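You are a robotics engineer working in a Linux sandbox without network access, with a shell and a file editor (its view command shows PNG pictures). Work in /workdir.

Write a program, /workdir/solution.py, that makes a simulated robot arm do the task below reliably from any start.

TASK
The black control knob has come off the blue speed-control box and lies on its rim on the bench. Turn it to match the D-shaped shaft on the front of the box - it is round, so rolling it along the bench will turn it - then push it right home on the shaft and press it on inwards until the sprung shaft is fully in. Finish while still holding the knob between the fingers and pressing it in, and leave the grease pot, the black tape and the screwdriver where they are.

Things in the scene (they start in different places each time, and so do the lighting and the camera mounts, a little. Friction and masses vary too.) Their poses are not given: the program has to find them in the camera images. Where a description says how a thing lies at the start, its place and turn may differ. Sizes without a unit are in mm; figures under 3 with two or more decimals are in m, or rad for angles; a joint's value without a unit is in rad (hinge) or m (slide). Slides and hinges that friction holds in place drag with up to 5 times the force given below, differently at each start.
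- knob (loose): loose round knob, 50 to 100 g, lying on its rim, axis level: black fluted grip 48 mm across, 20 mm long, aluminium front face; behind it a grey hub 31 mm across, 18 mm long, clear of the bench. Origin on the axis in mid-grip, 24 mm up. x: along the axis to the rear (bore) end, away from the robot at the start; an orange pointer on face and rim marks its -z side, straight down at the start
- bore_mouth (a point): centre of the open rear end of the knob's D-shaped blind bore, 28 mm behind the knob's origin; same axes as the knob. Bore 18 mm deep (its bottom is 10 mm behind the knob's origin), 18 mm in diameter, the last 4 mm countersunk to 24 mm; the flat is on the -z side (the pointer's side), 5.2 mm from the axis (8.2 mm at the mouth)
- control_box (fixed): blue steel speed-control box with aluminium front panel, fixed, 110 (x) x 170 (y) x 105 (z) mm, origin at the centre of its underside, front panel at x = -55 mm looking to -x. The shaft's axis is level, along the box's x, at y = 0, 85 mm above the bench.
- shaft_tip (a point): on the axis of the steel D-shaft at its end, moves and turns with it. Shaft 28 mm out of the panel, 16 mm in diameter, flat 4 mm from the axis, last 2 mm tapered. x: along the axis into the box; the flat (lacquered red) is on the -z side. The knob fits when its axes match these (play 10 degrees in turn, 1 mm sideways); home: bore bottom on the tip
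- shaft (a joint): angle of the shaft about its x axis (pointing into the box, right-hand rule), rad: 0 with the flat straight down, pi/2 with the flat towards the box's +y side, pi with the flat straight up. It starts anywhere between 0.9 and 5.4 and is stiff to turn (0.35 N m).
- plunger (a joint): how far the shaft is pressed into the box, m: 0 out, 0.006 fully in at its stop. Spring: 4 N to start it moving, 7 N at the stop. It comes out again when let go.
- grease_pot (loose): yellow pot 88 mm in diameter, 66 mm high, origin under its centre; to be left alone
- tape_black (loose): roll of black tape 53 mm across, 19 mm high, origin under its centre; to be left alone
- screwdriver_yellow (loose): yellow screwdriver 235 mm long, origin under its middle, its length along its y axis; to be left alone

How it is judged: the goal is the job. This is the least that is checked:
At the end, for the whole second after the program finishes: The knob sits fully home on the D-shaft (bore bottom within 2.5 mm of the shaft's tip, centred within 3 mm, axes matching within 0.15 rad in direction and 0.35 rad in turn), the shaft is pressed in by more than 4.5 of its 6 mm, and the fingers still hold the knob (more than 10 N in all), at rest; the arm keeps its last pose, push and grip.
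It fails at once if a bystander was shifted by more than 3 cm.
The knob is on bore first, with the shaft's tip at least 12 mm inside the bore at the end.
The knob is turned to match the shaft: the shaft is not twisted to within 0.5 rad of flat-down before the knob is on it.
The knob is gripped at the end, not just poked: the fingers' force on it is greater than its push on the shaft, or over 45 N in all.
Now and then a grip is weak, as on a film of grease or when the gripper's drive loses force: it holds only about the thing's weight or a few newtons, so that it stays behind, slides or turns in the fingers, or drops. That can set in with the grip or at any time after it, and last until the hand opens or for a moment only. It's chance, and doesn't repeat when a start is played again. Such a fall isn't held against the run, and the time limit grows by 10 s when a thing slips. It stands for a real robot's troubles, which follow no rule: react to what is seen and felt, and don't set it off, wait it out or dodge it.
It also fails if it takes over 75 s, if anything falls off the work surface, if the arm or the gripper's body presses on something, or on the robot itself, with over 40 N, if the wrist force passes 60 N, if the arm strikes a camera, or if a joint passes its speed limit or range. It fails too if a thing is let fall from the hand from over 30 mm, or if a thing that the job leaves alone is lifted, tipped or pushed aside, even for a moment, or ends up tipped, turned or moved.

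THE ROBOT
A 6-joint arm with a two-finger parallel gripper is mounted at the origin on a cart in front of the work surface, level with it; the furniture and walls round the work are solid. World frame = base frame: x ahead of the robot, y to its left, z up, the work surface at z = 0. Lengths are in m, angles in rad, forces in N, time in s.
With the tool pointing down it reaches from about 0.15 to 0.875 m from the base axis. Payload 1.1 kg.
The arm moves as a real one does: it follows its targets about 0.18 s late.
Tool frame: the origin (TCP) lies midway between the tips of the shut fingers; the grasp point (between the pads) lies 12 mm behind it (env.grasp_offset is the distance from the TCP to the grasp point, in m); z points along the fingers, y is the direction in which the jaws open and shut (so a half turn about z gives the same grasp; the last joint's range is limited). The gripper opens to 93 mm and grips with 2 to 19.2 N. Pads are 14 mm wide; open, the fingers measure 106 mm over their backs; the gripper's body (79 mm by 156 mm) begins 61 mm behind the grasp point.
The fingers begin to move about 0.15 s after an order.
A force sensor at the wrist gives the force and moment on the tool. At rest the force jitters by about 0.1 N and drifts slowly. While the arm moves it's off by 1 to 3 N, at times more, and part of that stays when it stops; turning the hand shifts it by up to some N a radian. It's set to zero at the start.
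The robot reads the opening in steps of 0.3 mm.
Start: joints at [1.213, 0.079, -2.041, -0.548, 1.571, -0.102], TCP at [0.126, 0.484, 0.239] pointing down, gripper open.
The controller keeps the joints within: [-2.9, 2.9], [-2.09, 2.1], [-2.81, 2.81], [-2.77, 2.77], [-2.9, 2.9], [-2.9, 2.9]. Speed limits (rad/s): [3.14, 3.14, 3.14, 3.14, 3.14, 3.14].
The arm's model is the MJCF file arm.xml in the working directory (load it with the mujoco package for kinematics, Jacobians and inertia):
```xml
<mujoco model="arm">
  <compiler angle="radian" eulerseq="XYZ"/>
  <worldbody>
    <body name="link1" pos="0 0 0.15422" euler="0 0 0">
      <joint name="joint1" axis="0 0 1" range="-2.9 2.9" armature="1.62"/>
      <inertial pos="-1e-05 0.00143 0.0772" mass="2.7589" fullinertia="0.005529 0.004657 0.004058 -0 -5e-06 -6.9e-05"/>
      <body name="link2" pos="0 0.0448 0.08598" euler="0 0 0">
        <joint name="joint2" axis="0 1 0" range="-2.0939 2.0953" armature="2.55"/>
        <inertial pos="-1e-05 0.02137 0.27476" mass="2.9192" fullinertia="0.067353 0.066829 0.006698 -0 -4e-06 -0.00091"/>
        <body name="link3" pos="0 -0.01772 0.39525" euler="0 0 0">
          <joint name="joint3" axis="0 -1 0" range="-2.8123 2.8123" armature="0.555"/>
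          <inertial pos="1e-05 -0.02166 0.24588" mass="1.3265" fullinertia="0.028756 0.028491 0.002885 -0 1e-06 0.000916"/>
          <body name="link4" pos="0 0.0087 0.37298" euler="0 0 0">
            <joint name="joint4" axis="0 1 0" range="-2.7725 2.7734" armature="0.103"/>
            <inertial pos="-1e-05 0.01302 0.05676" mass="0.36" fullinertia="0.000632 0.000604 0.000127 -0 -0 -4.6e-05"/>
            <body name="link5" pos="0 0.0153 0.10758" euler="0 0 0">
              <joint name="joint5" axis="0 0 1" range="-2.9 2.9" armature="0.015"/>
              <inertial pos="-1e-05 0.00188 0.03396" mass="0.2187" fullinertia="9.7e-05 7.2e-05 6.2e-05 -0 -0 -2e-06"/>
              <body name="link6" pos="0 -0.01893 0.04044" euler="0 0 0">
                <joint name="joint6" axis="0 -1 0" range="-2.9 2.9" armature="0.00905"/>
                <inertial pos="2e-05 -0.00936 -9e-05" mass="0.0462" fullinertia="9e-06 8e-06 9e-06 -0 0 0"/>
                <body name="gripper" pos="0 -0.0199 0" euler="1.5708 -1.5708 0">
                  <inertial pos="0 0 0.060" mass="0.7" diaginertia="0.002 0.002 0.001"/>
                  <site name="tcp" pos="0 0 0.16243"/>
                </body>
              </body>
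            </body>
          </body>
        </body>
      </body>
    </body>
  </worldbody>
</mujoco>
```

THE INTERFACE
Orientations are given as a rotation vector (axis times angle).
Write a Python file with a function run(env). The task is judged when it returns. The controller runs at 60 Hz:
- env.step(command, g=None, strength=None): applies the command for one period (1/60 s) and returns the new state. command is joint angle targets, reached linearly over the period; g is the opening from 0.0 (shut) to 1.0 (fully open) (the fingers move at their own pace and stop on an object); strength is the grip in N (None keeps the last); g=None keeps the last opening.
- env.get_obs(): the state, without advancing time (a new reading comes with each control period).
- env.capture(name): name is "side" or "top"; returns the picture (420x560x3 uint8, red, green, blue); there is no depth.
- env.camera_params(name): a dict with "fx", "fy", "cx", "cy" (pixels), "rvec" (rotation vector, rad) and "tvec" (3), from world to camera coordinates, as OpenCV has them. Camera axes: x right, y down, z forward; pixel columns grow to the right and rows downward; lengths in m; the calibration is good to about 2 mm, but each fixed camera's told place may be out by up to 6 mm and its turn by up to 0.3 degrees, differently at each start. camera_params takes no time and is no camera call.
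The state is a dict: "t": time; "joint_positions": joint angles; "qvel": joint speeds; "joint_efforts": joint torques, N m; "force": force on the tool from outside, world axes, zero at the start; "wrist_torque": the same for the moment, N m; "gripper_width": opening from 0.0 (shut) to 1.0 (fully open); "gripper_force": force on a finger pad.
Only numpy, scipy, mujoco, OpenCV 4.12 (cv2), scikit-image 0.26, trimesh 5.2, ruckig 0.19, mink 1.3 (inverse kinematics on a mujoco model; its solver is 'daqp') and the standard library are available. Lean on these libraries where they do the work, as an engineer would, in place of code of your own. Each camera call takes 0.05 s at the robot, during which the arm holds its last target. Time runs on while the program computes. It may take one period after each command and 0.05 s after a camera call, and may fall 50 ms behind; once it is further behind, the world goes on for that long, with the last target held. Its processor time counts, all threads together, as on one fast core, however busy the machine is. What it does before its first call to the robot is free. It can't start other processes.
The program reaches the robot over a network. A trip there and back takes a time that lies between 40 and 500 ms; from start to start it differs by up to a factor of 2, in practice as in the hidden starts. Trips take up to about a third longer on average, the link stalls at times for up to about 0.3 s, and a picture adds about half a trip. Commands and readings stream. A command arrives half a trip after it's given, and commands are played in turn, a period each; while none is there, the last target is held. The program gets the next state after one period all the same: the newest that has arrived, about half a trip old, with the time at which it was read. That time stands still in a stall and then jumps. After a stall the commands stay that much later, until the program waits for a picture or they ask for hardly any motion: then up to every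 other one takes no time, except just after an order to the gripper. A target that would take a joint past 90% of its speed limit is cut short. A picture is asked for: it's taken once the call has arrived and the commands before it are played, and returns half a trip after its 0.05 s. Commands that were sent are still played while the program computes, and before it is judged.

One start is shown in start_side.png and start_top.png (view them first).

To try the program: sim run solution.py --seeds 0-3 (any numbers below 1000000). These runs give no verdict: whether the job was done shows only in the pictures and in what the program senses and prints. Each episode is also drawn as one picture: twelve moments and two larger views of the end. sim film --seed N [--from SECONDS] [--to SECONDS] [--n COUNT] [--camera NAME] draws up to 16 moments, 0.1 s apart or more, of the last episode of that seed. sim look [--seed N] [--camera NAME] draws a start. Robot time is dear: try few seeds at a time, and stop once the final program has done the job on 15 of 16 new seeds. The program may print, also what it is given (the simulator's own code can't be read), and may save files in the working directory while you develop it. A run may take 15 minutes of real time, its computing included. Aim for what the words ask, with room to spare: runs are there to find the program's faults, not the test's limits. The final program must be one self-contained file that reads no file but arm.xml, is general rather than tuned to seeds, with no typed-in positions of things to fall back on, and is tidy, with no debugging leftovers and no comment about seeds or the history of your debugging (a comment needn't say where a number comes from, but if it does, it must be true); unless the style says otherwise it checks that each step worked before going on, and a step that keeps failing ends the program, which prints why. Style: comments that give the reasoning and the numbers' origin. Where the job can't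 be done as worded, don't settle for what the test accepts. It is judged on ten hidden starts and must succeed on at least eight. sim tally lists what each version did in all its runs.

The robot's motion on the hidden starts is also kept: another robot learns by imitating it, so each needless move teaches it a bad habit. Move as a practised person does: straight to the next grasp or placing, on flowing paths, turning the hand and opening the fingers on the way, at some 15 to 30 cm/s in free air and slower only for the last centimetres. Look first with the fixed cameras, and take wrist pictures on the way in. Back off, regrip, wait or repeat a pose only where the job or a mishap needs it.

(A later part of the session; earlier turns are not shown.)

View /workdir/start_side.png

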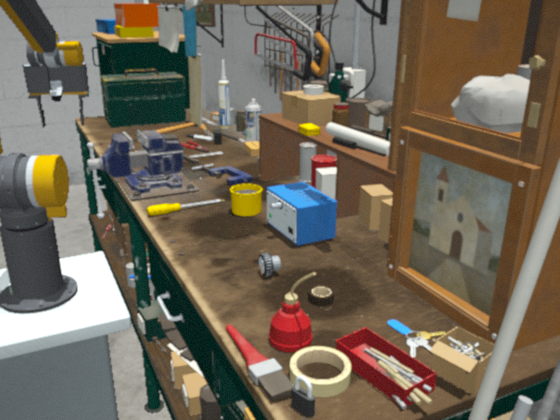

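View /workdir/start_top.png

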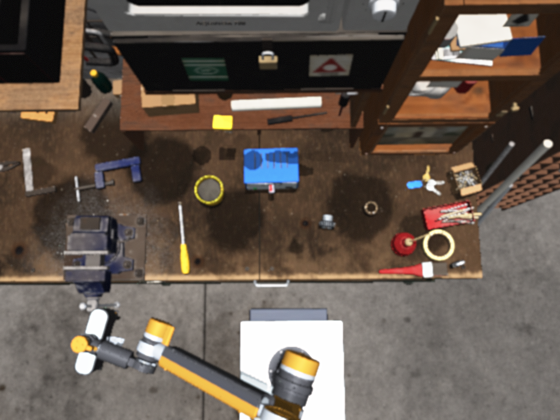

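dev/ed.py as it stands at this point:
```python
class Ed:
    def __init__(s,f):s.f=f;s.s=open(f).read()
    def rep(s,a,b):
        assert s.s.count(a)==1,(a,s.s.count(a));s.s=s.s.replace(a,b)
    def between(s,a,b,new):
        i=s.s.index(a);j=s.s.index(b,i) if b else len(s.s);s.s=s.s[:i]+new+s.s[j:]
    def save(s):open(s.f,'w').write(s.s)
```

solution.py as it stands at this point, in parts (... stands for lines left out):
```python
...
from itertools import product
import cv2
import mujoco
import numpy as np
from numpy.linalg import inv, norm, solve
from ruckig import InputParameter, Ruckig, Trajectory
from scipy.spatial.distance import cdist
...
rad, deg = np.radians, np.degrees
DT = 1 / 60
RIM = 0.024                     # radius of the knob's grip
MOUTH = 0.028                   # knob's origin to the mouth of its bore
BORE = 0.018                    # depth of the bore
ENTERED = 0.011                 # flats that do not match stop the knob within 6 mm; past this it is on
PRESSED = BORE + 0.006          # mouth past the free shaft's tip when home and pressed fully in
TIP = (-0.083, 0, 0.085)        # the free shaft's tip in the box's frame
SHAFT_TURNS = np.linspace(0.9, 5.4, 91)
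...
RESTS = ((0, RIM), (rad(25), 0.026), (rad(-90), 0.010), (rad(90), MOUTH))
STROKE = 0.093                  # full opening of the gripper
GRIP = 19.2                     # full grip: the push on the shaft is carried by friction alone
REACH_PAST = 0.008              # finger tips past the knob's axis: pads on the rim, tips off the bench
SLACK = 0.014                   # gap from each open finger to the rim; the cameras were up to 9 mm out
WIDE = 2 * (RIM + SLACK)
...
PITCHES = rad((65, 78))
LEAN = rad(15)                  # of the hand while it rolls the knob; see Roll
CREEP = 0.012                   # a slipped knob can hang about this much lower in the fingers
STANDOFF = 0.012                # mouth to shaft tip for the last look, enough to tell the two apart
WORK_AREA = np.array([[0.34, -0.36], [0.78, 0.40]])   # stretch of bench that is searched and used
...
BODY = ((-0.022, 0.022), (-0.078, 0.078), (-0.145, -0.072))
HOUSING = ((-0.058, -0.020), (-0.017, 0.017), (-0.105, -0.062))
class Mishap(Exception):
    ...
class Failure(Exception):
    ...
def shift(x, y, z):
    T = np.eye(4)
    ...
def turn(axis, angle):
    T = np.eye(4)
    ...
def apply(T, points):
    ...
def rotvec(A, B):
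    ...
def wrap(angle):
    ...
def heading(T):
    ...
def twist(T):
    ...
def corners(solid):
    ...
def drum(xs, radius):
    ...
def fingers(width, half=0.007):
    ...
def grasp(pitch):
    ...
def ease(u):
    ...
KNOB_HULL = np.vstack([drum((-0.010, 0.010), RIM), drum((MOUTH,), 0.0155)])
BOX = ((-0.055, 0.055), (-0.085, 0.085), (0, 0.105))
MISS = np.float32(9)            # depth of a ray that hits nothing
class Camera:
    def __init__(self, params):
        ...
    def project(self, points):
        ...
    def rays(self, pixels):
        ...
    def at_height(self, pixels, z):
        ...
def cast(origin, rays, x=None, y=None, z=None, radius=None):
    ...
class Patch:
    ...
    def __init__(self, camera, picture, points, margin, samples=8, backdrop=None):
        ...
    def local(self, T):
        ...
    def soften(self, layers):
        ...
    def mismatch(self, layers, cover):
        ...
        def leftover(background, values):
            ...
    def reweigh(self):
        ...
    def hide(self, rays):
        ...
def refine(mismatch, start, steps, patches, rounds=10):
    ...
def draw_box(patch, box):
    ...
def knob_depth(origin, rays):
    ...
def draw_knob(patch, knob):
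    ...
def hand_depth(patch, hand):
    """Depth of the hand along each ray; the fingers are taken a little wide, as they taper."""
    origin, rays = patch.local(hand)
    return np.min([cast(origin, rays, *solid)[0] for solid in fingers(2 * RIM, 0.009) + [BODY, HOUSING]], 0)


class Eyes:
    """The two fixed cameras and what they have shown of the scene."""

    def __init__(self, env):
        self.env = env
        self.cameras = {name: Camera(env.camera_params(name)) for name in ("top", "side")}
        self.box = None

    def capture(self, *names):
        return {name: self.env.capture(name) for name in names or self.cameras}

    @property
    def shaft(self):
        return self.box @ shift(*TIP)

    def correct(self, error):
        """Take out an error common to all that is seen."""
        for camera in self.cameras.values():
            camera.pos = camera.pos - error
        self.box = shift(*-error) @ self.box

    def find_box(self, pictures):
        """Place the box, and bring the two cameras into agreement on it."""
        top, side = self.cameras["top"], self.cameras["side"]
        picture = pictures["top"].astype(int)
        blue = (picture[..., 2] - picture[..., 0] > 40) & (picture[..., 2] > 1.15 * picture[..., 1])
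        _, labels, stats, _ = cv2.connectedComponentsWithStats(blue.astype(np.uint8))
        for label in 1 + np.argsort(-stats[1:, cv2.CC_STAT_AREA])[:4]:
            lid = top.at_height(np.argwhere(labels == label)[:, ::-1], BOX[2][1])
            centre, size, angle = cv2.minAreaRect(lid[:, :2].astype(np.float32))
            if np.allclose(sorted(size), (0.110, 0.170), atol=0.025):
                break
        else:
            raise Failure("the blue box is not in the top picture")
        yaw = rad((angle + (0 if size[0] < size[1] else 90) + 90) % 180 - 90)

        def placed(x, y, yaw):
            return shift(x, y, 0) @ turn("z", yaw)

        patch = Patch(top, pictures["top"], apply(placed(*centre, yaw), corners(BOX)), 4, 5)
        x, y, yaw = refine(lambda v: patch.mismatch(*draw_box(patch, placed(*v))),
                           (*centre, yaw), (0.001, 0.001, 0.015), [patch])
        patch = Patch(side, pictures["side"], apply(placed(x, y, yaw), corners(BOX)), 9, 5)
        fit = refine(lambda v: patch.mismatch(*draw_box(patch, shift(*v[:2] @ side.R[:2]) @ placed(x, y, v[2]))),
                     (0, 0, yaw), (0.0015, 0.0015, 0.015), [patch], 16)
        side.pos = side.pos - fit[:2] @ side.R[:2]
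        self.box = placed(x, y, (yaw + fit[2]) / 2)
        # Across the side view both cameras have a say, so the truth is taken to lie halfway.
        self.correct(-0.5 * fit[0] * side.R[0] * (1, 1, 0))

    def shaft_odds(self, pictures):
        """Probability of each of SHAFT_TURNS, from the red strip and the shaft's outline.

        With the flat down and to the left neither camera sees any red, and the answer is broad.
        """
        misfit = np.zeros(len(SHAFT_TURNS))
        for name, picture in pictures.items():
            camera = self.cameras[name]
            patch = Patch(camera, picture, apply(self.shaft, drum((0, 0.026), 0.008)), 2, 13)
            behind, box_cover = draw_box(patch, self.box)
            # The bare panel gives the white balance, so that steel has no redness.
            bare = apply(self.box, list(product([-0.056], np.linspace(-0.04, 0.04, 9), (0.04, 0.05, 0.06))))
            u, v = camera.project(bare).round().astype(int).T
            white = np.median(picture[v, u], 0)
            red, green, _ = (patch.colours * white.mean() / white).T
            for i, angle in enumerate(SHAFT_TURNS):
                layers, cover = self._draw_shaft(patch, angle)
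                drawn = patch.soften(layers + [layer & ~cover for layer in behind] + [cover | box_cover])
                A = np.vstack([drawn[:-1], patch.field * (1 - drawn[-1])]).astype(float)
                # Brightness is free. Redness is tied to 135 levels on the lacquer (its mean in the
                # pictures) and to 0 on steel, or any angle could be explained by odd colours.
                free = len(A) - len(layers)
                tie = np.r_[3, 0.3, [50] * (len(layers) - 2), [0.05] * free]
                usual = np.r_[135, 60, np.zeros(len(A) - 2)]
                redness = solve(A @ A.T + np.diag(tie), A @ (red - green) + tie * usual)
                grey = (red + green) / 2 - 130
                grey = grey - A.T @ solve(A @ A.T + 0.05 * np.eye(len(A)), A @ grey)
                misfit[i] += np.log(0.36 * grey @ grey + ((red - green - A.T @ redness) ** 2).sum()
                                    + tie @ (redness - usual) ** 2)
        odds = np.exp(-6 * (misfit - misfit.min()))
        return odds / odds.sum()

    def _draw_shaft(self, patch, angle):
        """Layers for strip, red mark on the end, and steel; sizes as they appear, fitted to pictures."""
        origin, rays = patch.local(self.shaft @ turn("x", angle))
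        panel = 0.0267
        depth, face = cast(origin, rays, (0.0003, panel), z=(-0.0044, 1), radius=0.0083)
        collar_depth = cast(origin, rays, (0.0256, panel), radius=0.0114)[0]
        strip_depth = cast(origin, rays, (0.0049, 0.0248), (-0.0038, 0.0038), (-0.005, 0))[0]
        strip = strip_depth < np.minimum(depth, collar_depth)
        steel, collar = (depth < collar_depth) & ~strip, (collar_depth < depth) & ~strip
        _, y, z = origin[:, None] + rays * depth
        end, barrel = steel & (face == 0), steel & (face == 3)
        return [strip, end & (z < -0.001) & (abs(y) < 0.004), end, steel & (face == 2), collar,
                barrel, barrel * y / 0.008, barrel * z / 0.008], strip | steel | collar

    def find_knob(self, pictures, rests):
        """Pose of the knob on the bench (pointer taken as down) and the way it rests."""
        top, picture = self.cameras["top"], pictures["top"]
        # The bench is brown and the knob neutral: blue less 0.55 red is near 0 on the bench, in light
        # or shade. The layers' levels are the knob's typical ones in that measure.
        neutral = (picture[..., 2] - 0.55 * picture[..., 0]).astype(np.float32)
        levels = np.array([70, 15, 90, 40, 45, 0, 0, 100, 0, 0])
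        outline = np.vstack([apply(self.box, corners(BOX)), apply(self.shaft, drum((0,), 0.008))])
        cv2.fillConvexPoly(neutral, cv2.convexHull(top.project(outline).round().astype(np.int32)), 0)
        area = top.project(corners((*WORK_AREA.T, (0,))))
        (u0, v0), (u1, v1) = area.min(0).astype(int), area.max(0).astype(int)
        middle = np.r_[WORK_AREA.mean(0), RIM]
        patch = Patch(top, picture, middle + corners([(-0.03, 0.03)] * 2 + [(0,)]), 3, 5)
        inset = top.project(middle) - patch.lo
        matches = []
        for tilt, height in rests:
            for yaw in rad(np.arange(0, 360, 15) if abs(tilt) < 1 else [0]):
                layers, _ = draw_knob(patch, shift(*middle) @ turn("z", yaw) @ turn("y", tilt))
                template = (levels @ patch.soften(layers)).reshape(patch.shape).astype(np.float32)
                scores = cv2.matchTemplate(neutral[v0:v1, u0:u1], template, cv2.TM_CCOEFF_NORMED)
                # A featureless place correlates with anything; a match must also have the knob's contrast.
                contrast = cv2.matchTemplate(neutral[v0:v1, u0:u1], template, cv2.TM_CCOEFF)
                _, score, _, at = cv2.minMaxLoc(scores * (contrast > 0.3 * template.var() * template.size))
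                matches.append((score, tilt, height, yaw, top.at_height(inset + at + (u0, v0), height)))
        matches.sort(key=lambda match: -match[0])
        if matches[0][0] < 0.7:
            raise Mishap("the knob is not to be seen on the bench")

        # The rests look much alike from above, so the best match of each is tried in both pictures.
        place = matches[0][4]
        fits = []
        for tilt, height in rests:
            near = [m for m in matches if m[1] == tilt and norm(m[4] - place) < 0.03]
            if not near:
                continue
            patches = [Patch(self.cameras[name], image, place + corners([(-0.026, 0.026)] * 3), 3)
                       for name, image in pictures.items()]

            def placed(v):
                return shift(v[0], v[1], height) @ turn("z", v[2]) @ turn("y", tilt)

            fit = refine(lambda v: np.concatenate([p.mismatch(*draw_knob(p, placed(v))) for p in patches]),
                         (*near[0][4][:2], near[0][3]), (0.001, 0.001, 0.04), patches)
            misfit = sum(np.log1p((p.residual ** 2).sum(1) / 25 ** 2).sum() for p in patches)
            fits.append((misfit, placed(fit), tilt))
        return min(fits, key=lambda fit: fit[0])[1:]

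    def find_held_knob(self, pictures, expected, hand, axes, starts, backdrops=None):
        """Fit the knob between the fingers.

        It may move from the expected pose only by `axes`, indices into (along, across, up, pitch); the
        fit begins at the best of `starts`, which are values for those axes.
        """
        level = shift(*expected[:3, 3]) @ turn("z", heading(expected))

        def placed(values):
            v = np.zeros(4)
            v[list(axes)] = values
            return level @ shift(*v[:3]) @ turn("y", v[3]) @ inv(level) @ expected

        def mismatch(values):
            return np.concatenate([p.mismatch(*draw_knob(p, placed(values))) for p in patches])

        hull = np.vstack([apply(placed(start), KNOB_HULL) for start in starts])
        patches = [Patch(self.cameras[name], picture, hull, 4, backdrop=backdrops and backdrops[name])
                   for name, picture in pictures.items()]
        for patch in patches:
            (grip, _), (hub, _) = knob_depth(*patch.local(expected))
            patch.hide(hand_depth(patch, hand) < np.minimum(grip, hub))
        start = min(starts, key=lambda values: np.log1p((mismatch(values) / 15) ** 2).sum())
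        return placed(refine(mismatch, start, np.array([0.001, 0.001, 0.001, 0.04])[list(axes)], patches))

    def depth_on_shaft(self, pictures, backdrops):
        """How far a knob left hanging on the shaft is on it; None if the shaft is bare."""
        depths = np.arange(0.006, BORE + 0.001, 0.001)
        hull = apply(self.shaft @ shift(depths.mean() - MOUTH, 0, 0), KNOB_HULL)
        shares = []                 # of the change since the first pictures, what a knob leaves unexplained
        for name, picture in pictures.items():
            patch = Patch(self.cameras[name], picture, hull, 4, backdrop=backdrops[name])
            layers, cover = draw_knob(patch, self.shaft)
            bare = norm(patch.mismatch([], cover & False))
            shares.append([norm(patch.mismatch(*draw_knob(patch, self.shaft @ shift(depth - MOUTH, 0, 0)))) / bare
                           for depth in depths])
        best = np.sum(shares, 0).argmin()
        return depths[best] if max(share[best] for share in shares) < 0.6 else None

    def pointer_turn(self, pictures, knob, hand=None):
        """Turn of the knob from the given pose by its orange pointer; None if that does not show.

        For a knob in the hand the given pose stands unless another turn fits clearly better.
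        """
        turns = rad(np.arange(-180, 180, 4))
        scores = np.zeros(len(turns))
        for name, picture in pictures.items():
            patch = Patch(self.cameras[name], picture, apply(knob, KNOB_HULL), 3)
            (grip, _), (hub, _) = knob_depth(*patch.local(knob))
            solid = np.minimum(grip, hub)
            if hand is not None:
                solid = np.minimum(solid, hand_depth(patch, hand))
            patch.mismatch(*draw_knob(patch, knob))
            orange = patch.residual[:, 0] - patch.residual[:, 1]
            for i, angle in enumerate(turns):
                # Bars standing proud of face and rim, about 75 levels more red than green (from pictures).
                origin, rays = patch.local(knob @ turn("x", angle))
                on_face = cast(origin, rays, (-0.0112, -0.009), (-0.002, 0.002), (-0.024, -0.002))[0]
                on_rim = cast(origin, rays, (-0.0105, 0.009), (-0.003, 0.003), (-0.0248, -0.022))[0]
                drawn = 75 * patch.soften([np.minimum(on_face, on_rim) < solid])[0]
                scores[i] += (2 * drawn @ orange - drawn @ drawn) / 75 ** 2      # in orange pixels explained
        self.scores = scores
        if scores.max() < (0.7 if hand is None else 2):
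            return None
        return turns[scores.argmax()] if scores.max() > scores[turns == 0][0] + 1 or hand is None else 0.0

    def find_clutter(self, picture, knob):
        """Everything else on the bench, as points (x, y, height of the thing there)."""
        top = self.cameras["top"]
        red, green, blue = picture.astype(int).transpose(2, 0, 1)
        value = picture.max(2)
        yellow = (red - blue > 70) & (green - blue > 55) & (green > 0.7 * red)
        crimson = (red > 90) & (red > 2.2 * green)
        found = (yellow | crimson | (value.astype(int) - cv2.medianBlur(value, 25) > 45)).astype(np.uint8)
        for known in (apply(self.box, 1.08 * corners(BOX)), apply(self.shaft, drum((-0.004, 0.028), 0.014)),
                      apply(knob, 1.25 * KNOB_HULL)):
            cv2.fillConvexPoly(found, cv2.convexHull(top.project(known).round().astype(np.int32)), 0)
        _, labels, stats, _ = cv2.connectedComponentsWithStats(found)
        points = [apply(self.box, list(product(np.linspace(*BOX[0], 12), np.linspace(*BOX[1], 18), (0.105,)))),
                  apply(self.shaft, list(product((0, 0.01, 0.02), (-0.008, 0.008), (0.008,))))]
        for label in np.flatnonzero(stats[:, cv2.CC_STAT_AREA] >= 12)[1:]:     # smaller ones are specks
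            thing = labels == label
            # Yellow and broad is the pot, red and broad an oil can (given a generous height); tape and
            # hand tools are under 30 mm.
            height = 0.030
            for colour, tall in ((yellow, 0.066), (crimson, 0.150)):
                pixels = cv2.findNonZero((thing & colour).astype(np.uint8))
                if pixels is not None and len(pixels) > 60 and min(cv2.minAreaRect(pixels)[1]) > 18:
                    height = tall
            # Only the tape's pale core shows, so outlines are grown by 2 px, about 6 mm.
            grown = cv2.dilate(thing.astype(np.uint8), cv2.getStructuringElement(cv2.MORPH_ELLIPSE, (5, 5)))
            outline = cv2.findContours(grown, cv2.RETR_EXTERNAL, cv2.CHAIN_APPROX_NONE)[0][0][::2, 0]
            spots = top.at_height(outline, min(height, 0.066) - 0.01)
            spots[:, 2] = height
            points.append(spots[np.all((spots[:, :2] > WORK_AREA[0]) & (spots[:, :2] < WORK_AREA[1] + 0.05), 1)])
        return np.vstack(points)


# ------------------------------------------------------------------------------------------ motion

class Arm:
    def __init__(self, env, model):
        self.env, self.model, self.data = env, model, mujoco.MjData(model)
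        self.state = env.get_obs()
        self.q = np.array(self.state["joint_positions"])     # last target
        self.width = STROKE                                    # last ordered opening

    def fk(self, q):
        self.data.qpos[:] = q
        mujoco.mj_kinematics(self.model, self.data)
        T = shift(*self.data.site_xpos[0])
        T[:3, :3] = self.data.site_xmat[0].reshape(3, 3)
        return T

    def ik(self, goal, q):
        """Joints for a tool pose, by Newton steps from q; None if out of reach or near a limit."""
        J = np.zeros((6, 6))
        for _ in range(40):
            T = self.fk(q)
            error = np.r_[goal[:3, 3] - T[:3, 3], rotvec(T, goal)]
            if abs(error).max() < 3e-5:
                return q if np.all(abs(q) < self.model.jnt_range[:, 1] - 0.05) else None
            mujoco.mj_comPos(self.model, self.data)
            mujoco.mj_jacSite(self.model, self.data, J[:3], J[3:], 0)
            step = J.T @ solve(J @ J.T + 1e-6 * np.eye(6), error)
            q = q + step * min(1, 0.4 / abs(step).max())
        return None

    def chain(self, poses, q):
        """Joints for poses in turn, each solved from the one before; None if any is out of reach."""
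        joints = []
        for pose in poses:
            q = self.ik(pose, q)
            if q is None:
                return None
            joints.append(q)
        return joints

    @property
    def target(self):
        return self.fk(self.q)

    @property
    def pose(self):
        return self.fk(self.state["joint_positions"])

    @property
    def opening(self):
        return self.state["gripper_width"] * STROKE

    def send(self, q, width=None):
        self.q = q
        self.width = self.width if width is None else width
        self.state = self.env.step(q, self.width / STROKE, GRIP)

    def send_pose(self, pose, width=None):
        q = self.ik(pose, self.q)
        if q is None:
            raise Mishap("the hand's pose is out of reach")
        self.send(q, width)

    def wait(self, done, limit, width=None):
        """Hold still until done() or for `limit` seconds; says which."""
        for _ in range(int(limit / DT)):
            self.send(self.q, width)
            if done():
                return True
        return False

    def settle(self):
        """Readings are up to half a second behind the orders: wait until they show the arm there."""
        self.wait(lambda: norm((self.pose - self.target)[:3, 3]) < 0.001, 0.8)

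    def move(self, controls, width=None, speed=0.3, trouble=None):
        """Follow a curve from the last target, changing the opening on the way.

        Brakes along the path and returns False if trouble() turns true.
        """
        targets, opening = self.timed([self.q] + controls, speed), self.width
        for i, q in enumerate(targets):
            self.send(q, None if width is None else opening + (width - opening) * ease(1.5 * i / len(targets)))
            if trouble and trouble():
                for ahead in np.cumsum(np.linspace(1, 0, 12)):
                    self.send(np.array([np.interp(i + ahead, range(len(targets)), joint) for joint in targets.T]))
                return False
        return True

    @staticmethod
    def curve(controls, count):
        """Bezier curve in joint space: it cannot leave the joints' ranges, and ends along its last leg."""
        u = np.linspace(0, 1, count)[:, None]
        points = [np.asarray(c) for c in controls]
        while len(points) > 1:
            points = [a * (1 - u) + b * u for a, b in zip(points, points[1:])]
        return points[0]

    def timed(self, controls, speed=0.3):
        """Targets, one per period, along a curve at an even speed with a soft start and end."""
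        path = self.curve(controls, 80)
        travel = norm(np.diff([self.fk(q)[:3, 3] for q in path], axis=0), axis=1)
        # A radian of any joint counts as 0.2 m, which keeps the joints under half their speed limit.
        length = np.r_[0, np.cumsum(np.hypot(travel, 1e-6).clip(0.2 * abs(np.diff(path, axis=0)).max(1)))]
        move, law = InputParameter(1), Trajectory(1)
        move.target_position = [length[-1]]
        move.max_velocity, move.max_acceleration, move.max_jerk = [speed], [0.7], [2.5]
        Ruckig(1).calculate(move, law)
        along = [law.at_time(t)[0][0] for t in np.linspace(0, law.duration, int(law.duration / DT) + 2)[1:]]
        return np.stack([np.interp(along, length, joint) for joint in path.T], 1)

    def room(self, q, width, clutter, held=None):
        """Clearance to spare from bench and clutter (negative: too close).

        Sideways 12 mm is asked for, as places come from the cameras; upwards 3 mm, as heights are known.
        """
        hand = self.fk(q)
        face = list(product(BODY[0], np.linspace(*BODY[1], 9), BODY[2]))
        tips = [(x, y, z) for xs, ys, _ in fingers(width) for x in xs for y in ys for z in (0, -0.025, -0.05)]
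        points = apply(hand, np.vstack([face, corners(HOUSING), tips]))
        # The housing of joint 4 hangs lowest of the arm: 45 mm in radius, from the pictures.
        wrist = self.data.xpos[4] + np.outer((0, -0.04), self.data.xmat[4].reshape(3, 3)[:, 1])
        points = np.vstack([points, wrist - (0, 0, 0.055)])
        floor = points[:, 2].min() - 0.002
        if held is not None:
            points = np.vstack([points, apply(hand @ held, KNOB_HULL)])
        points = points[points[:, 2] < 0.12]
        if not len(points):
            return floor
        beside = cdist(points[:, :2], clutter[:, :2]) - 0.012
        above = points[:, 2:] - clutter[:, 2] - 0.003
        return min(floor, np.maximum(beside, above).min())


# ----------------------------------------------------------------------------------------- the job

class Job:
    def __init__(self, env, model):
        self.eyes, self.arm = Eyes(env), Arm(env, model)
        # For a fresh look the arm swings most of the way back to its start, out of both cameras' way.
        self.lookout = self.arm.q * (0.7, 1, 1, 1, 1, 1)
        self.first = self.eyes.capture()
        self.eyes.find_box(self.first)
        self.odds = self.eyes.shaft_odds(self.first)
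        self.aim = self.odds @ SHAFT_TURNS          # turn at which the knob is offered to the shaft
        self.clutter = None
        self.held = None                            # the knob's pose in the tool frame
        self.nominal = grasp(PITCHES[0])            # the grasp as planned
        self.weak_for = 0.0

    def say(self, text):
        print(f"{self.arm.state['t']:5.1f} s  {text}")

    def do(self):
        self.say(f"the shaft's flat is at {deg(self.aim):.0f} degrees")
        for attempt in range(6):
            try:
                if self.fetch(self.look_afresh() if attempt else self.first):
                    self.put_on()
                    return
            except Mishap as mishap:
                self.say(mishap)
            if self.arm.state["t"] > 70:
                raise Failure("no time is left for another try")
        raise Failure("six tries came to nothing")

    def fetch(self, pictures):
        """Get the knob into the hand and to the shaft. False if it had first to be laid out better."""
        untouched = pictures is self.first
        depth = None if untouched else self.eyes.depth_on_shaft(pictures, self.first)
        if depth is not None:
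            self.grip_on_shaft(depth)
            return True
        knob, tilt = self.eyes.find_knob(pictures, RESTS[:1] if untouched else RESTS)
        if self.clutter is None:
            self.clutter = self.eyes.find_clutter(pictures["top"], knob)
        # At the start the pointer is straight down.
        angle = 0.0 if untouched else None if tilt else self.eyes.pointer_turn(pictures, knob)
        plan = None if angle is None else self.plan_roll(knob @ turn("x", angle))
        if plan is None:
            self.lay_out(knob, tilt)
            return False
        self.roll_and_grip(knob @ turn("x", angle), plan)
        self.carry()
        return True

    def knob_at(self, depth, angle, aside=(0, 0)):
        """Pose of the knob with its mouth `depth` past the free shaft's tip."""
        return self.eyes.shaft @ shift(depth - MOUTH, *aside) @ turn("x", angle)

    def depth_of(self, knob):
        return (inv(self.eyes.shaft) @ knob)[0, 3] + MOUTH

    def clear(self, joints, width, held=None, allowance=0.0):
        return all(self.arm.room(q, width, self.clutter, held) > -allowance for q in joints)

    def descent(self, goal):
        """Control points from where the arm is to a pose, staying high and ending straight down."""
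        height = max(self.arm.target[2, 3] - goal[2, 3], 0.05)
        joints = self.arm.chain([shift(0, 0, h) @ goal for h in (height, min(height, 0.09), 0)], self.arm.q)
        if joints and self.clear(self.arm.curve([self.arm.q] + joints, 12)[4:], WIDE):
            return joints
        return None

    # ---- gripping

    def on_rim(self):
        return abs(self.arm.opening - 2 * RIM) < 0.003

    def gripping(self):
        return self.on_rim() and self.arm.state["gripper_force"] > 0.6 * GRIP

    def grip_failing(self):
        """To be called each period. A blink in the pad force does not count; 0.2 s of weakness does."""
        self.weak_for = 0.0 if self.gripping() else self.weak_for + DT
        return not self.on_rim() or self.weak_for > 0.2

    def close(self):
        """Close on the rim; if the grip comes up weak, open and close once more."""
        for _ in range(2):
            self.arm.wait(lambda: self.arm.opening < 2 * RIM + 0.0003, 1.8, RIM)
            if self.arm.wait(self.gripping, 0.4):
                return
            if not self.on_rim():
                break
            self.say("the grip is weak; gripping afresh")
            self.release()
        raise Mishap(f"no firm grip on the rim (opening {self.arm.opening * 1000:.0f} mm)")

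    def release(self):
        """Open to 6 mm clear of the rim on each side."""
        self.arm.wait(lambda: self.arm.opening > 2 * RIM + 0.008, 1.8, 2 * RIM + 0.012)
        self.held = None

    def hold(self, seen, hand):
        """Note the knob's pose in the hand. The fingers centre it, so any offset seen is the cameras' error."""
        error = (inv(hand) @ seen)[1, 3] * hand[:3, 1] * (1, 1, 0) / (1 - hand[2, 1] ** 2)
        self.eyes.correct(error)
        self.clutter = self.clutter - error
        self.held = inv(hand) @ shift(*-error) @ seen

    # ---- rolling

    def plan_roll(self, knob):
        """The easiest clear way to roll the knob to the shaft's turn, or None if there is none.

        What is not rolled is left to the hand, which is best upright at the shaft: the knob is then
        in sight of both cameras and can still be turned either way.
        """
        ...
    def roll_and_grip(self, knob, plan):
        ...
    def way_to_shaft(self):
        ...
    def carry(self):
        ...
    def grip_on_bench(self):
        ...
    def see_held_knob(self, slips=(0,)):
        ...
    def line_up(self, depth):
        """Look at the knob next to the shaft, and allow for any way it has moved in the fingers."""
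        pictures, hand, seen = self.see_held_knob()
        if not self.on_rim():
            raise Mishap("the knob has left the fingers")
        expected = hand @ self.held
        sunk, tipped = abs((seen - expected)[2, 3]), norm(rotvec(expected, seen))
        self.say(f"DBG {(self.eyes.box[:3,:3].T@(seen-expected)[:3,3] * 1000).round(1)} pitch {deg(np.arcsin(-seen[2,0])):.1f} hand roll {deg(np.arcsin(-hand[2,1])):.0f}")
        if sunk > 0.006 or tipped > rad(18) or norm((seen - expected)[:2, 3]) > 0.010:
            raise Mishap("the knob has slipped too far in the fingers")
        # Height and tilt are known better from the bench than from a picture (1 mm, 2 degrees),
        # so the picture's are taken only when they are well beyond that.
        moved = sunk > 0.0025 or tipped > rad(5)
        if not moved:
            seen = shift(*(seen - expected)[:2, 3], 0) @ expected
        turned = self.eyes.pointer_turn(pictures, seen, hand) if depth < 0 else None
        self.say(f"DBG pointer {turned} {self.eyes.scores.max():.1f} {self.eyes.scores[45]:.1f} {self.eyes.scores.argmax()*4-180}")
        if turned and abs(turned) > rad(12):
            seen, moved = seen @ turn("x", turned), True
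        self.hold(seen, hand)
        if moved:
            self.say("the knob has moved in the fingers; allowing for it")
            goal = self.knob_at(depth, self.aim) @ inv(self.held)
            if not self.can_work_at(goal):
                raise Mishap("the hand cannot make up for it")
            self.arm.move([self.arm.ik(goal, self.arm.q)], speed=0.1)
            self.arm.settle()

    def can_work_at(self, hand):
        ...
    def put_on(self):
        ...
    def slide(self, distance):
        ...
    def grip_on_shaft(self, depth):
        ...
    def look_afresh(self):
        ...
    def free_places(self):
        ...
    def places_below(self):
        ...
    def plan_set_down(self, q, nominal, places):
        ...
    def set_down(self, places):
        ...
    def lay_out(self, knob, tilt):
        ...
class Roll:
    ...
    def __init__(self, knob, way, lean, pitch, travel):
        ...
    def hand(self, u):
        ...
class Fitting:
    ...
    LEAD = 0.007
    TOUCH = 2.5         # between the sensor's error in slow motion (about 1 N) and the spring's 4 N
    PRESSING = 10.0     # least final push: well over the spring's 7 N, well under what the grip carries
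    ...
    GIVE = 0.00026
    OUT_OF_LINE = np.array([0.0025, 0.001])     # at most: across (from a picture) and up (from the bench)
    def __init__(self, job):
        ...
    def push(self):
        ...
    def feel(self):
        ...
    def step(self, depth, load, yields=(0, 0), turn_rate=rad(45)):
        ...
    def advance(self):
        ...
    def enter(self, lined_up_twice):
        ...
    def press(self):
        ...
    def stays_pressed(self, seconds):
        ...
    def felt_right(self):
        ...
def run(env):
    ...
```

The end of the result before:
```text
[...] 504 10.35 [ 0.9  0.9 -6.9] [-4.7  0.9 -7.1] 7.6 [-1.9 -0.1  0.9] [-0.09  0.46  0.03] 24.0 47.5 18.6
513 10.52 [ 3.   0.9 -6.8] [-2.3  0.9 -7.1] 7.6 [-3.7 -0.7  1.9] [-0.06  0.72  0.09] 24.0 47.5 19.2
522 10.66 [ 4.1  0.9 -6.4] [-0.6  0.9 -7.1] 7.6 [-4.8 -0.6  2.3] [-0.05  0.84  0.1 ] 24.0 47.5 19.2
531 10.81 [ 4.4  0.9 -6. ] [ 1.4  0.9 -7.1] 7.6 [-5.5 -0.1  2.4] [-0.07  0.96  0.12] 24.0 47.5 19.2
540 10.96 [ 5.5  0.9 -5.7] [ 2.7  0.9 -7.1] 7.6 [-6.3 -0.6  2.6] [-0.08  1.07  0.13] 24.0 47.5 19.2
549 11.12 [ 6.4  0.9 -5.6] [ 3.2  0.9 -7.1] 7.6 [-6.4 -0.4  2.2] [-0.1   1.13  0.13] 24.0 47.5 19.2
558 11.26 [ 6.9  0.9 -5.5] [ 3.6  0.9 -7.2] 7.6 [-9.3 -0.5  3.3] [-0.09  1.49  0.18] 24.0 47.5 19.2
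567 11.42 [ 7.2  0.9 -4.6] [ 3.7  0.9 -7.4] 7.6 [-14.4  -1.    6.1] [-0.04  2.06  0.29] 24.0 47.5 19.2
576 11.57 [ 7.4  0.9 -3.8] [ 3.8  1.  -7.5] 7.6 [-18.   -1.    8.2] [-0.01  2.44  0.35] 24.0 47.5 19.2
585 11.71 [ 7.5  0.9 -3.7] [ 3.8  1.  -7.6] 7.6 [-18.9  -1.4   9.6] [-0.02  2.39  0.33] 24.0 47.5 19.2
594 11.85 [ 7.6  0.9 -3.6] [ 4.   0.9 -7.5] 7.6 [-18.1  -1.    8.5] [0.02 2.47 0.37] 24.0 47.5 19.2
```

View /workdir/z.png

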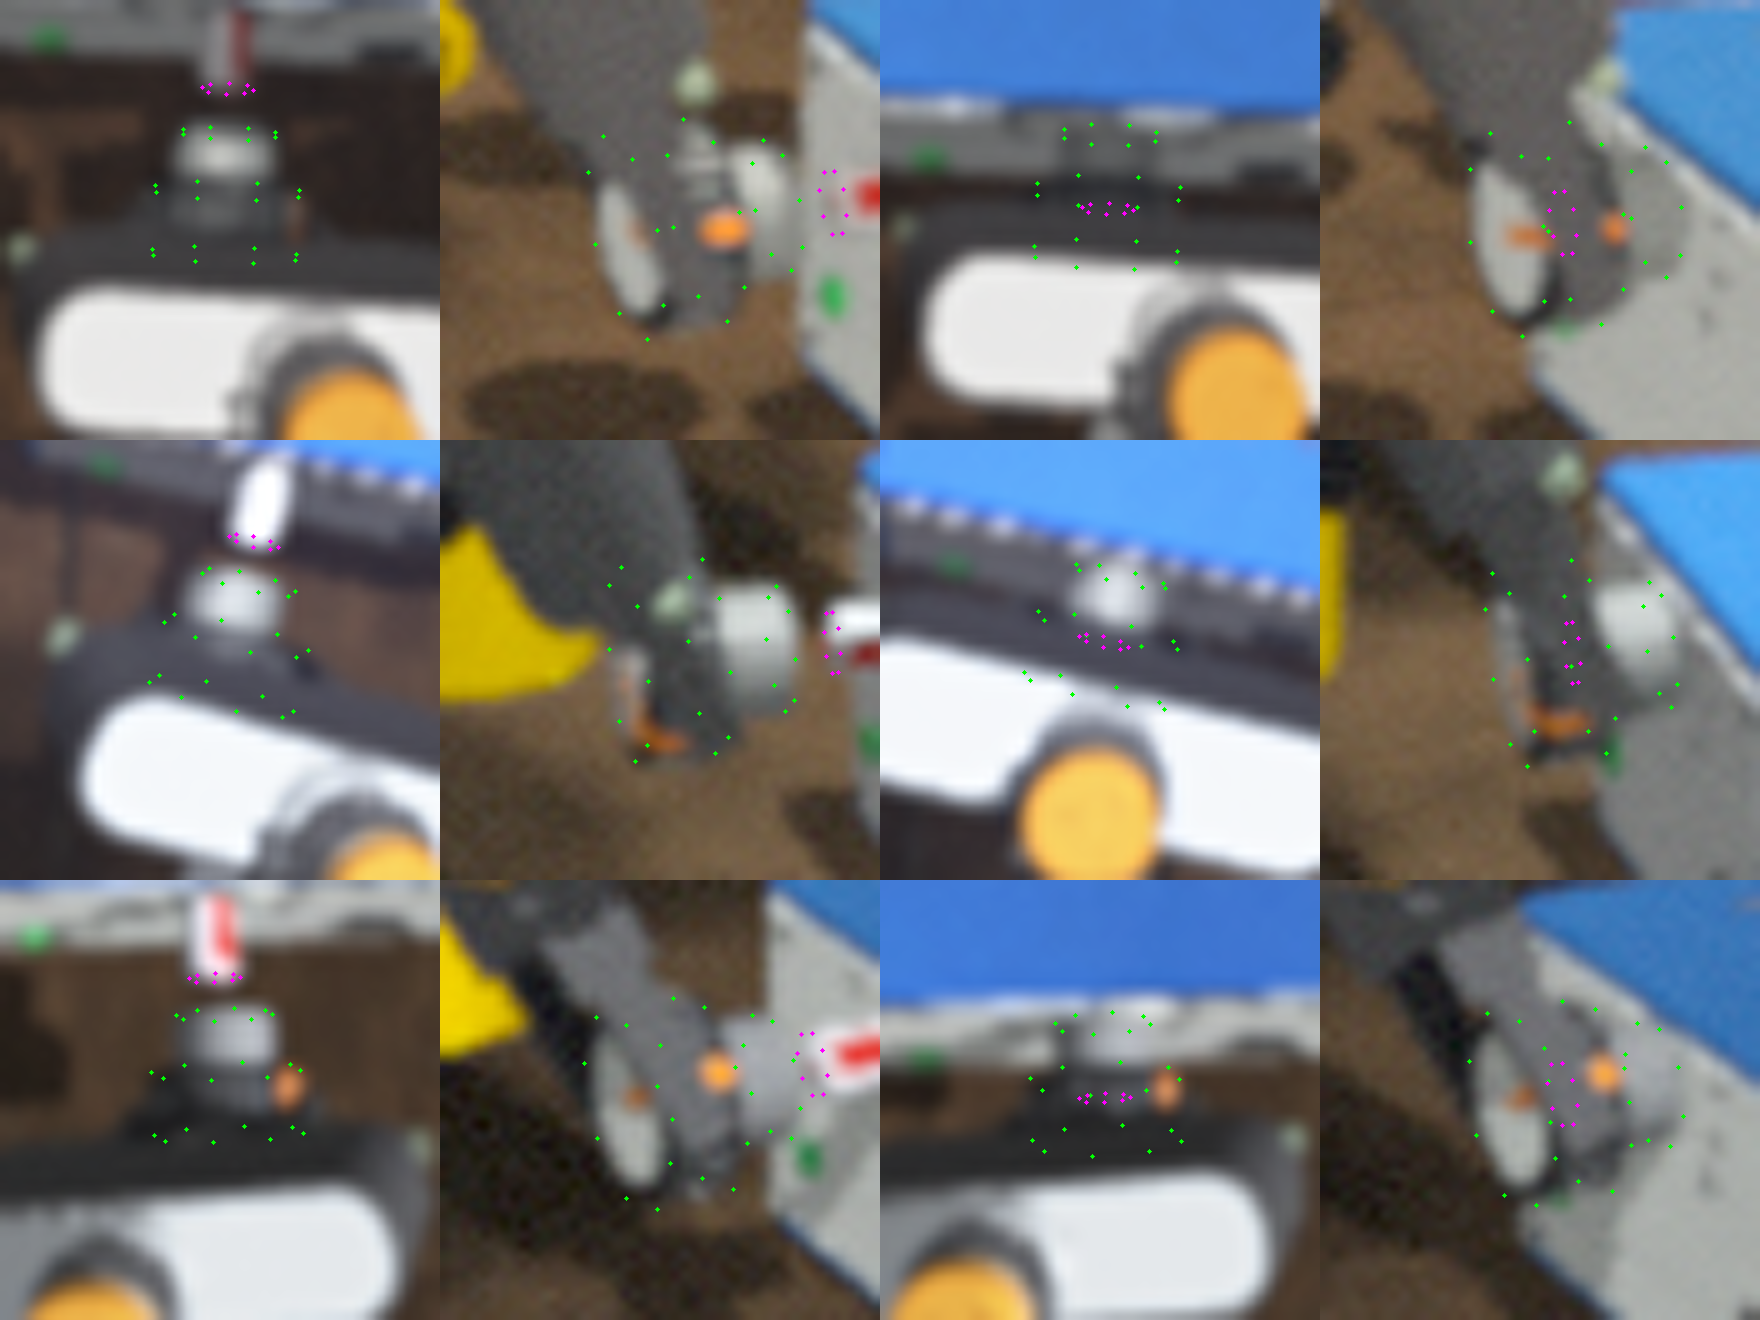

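```bash
cd /workdir; python - <<'E'
import sys;sys.path.insert(0,'dev')
from ed import Ed
e=Ed('solution.py')
e.between("    def hold(self, seen, hand):","    # ---- rolling",'''    def hold(self, seen, hand):
        """Note the knob's pose in the hand. The fingers centre it, so any offset seen is the cameras' error."""
        across = hand[:3, 1] * (1, 1, 0) / (1 - hand[2, 1] ** 2)
        offset = (inv(hand) @ seen)[1, 3]
        error = self.eyes.learn_error(offset * across, across / norm(across))
        self.clutter = self.clutter - error
        self.held = inv(hand) @ shift(*-error) @ seen
        self.held[1, 3] = 0

''')
e.rep('''    def find_box(self, pictures):''','''    def learn_error(self, offset, direction):
        """Kalman update from the held knob's offset along one direction; returns the correction made.

        One look is good to about 0.9 mm (checked against the bench's grain), so two are worth averaging.
        """
        gain = self.doubt @ direction / (direction @ self.doubt @ direction + 0.0009 ** 2)
        self.doubt = self.doubt - np.outer(gain, direction @ self.doubt) + np.diag([0.0004, 0.0004, 0]) ** 2
        error = gain * (offset @ direction)
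        self.correct(error)
        return error

    def find_box(self, pictures):''')
e.rep("        self.box = None\n","        self.box = None\n        self.doubt = np.diag([0.003, 0.0045, 0]) ** 2     # covariance of the cameras' error, from practice starts\n")
e.rep("""        # Height and tilt are known better from the bench than from a picture (1 mm, 2 degrees),
        # so the picture's are taken only when they are well beyond that.
        moved = sunk > 0.0025 or tipped > rad(5)""","""        # Height and tilt are known better from the bench than from a picture, which was up to 2 mm and
        # 5 degrees out, so the picture's are taken only beyond that.
        moved = sunk > 0.0028 or tipped > rad(7)""")
e.save()
E
cat > dev/fault.py <<'E'

_step=Rec.step;ST=dict(n=0,on=False,done=False,k=0)
def _s(s,q,g=None,strength=None):
    import inspect
    f=inspect.currentframe().f_back;names=[]
    while f: names.append(f.f_code.co_name);f=f.f_back
    if WHERE in names and not ST['done']:
        ST['n']+=1
        if ST['n']==AFTER: ST['on']=ST['done']=True;print('FAULT',KIND,WHERE)
    if ST['on']:
        ST['k']+=1
        if KIND=='weak':
            strength=2.0
            if g*93>53:ST['on']=False
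        if KIND=='drop':
            g=.62
            if ST['k']>14:ST['on']=False
    return _step(s,q,g,strength)
Rec.step=_s
E
f(){ (cat solution.py dev/wrap.py dev/fault.py; echo "KIND,WHERE,AFTER='$1','$2',$3") > dev/f_$4.py; sim run dev/f_$4.py --seeds $4 | grep -v "drawn\|^1 run"; }
f weak carry 30 23; f weak press 10 24; f drop carry 25 25; f drop carry 55 26; f weak advance 5 27
```

```text
seed 23: ran (20.47 s, 0.26 s of it while the program computed)
  peaks (forces smoothed over 0.04 s; joint_speed as a share of its limit): {'wrist_N': 20.38, 'joint_speed': 0.34}
  printed:
      0.0 s  the shaft's flat is at 240 degrees
      0.0 s  rolling the knob 44 mm to the left
    FAULT weak carry
      7.3 s  the grip is weak; putting the knob down to grip it afresh
     12.3 s  DBG [-1.3 -1.3  0.4] pitch -1.7 hand roll -5
     12.3 s  DBG pointer 0.0 3.1 2.7 -4
     17.1 s  the knob is home and pressed in with 17 N
    END free 17.6 depth 24.0->24.0 [-17.   -1.6   7.1] [-17.1  -1.6   7.2] yield [0. 0.] felt [-0.1 -0.5] grip 19.2
    SEEN [23.6 -0.2 -0.5] pitch -1.3
    log 669
seed 24: ran (20.52 s, 0.38 s of it while the program computed)
  peaks (forces smoothed over 0.04 s; joint_speed as a share of its limit): {'wrist_N': 16.88, 'joint_speed': 0.41}
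  printed:
      0.0 s  the shaft's flat is at 250 degrees
      0.0 s  rolling the knob 40 mm to the left
      8.0 s  DBG [-0.8  1.8 -0.5] pitch -1.4 hand roll 16
      8.0 s  DBG pointer None 1.5 -0.3 12
    FAULT weak press
     10.4 s  the grip gave way at the shaft
     11.3 s  the knob is seen 17 of 24 mm in
     11.9 s  gripping the knob again on the shaft
     13.6 s  DBG [-0.9  0.4 -3.4] pitch -9.7 hand roll 16
     13.6 s  DBG pointer None 1.5 -0.3 12
     13.6 s  the knob has moved in the fingers; allowing for it
     17.1 s  the knob is home and pressed in with 13 N
    END free 17.7 depth 23.0->23.0 [-13.2  -0.9   2.4] [-13.1  -1.    2.2] yield [0. 0.] felt [ 0.2 -0.5] grip 19.2
    SEEN [23.7  0.9 -3. ] pitch -2.6
    log 53163
seed 25: ran (25.41 s, 0.65 s of it while the program computed)
  peaks (forces smoothed over 0.04 s; joint_speed as a share of its limit): {'wrist_N': 18.67, 'joint_speed': 0.37}
  printed:
      0.0 s  the shaft's flat is at 70 degrees
      0.0 s  rolling the knob 23 mm to the right
    FAULT drop carry
      7.4 s  the knob has left the fingers
     10.3 s  rolling the knob -2 mm to the left
     17.6 s  DBG [-1.   1.4 -0.8] pitch -0.8 hand roll 0
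     17.6 s  DBG pointer None 1.9 1.6 -4
     22.0 s  the knob is home and pressed in with 16 N
    END free 18.2 depth 24.6->24.6 [-15.7  -0.2   6.1] [-15.7  -0.2   6.1] yield [0. 0.] felt [-0.1 -0.5] grip 19.2
    SEEN [24.7  1.6 -1.3] pitch -0.7
    log 8559
seed 26: ran (26.83 s, 0.65 s of it while the program computed)
  peaks (forces smoothed over 0.04 s; joint_speed as a share of its limit): {'wrist_N': 18.96, 'joint_speed': 0.32}
  printed:
      0.0 s  the shaft's flat is at 197 degrees
      0.0 s  rolling the knob 62 mm to the left
    FAULT drop carry
      7.6 s  the knob has left the fingers
     10.5 s  rolling the knob 66 mm to the right
     19.5 s  DBG [-0.1  0.1 -1.4] pitch -3.3 hand roll -0
     19.5 s  DBG pointer 0.06981317007977318 5.6 4.6 4
     23.6 s  the knob is home and pressed in with 16 N
    END free 18.0 depth 24.3->24.3 [-15.9   0.6   6.3] [-15.8   0.6   6.3] yield [0. 0.] felt [-0.  -0.5] grip 19.2
    SEEN [24.7  0.  -1. ] pitch -2.6
    log 35718
seed 27: ran (21.37 s, 0.33 s of it while the program computed)
  peaks (forces smoothed over 0.04 s; joint_speed as a share of its limit): {'wrist_N': 20.46, 'joint_speed': 0.31}
  printed:
      0.0 s  the shaft's flat is at 120 degrees
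      0.0 s  rolling the knob 44 mm to the right
      7.6 s  DBG [-0.6  0.1  0. ] pitch -1.3 hand roll -3
      7.6 s  DBG pointer 0.0 2.8 2.8 0
    FAULT weak advance
      8.3 s  the grip gave way at the shaft
      9.3 s  the grip is weak; putting the knob down to grip it afresh
     14.0 s  DBG [-0.3 -0.9  0.5] pitch -0.7 hand roll -3
     14.0 s  DBG pointer 0.0 2.6 2.6 4
     18.1 s  the knob is home and pressed in with 16 N
    END free 17.6 depth 23.8->23.8 [-16.3  -0.3   5.8] [-16.2  -0.3   5.8] yield [0. 0.] felt [-0.  -0.8] grip 19.2
    SEEN [24.3  1.  -1. ] pitch -1.6
    log 2576
```

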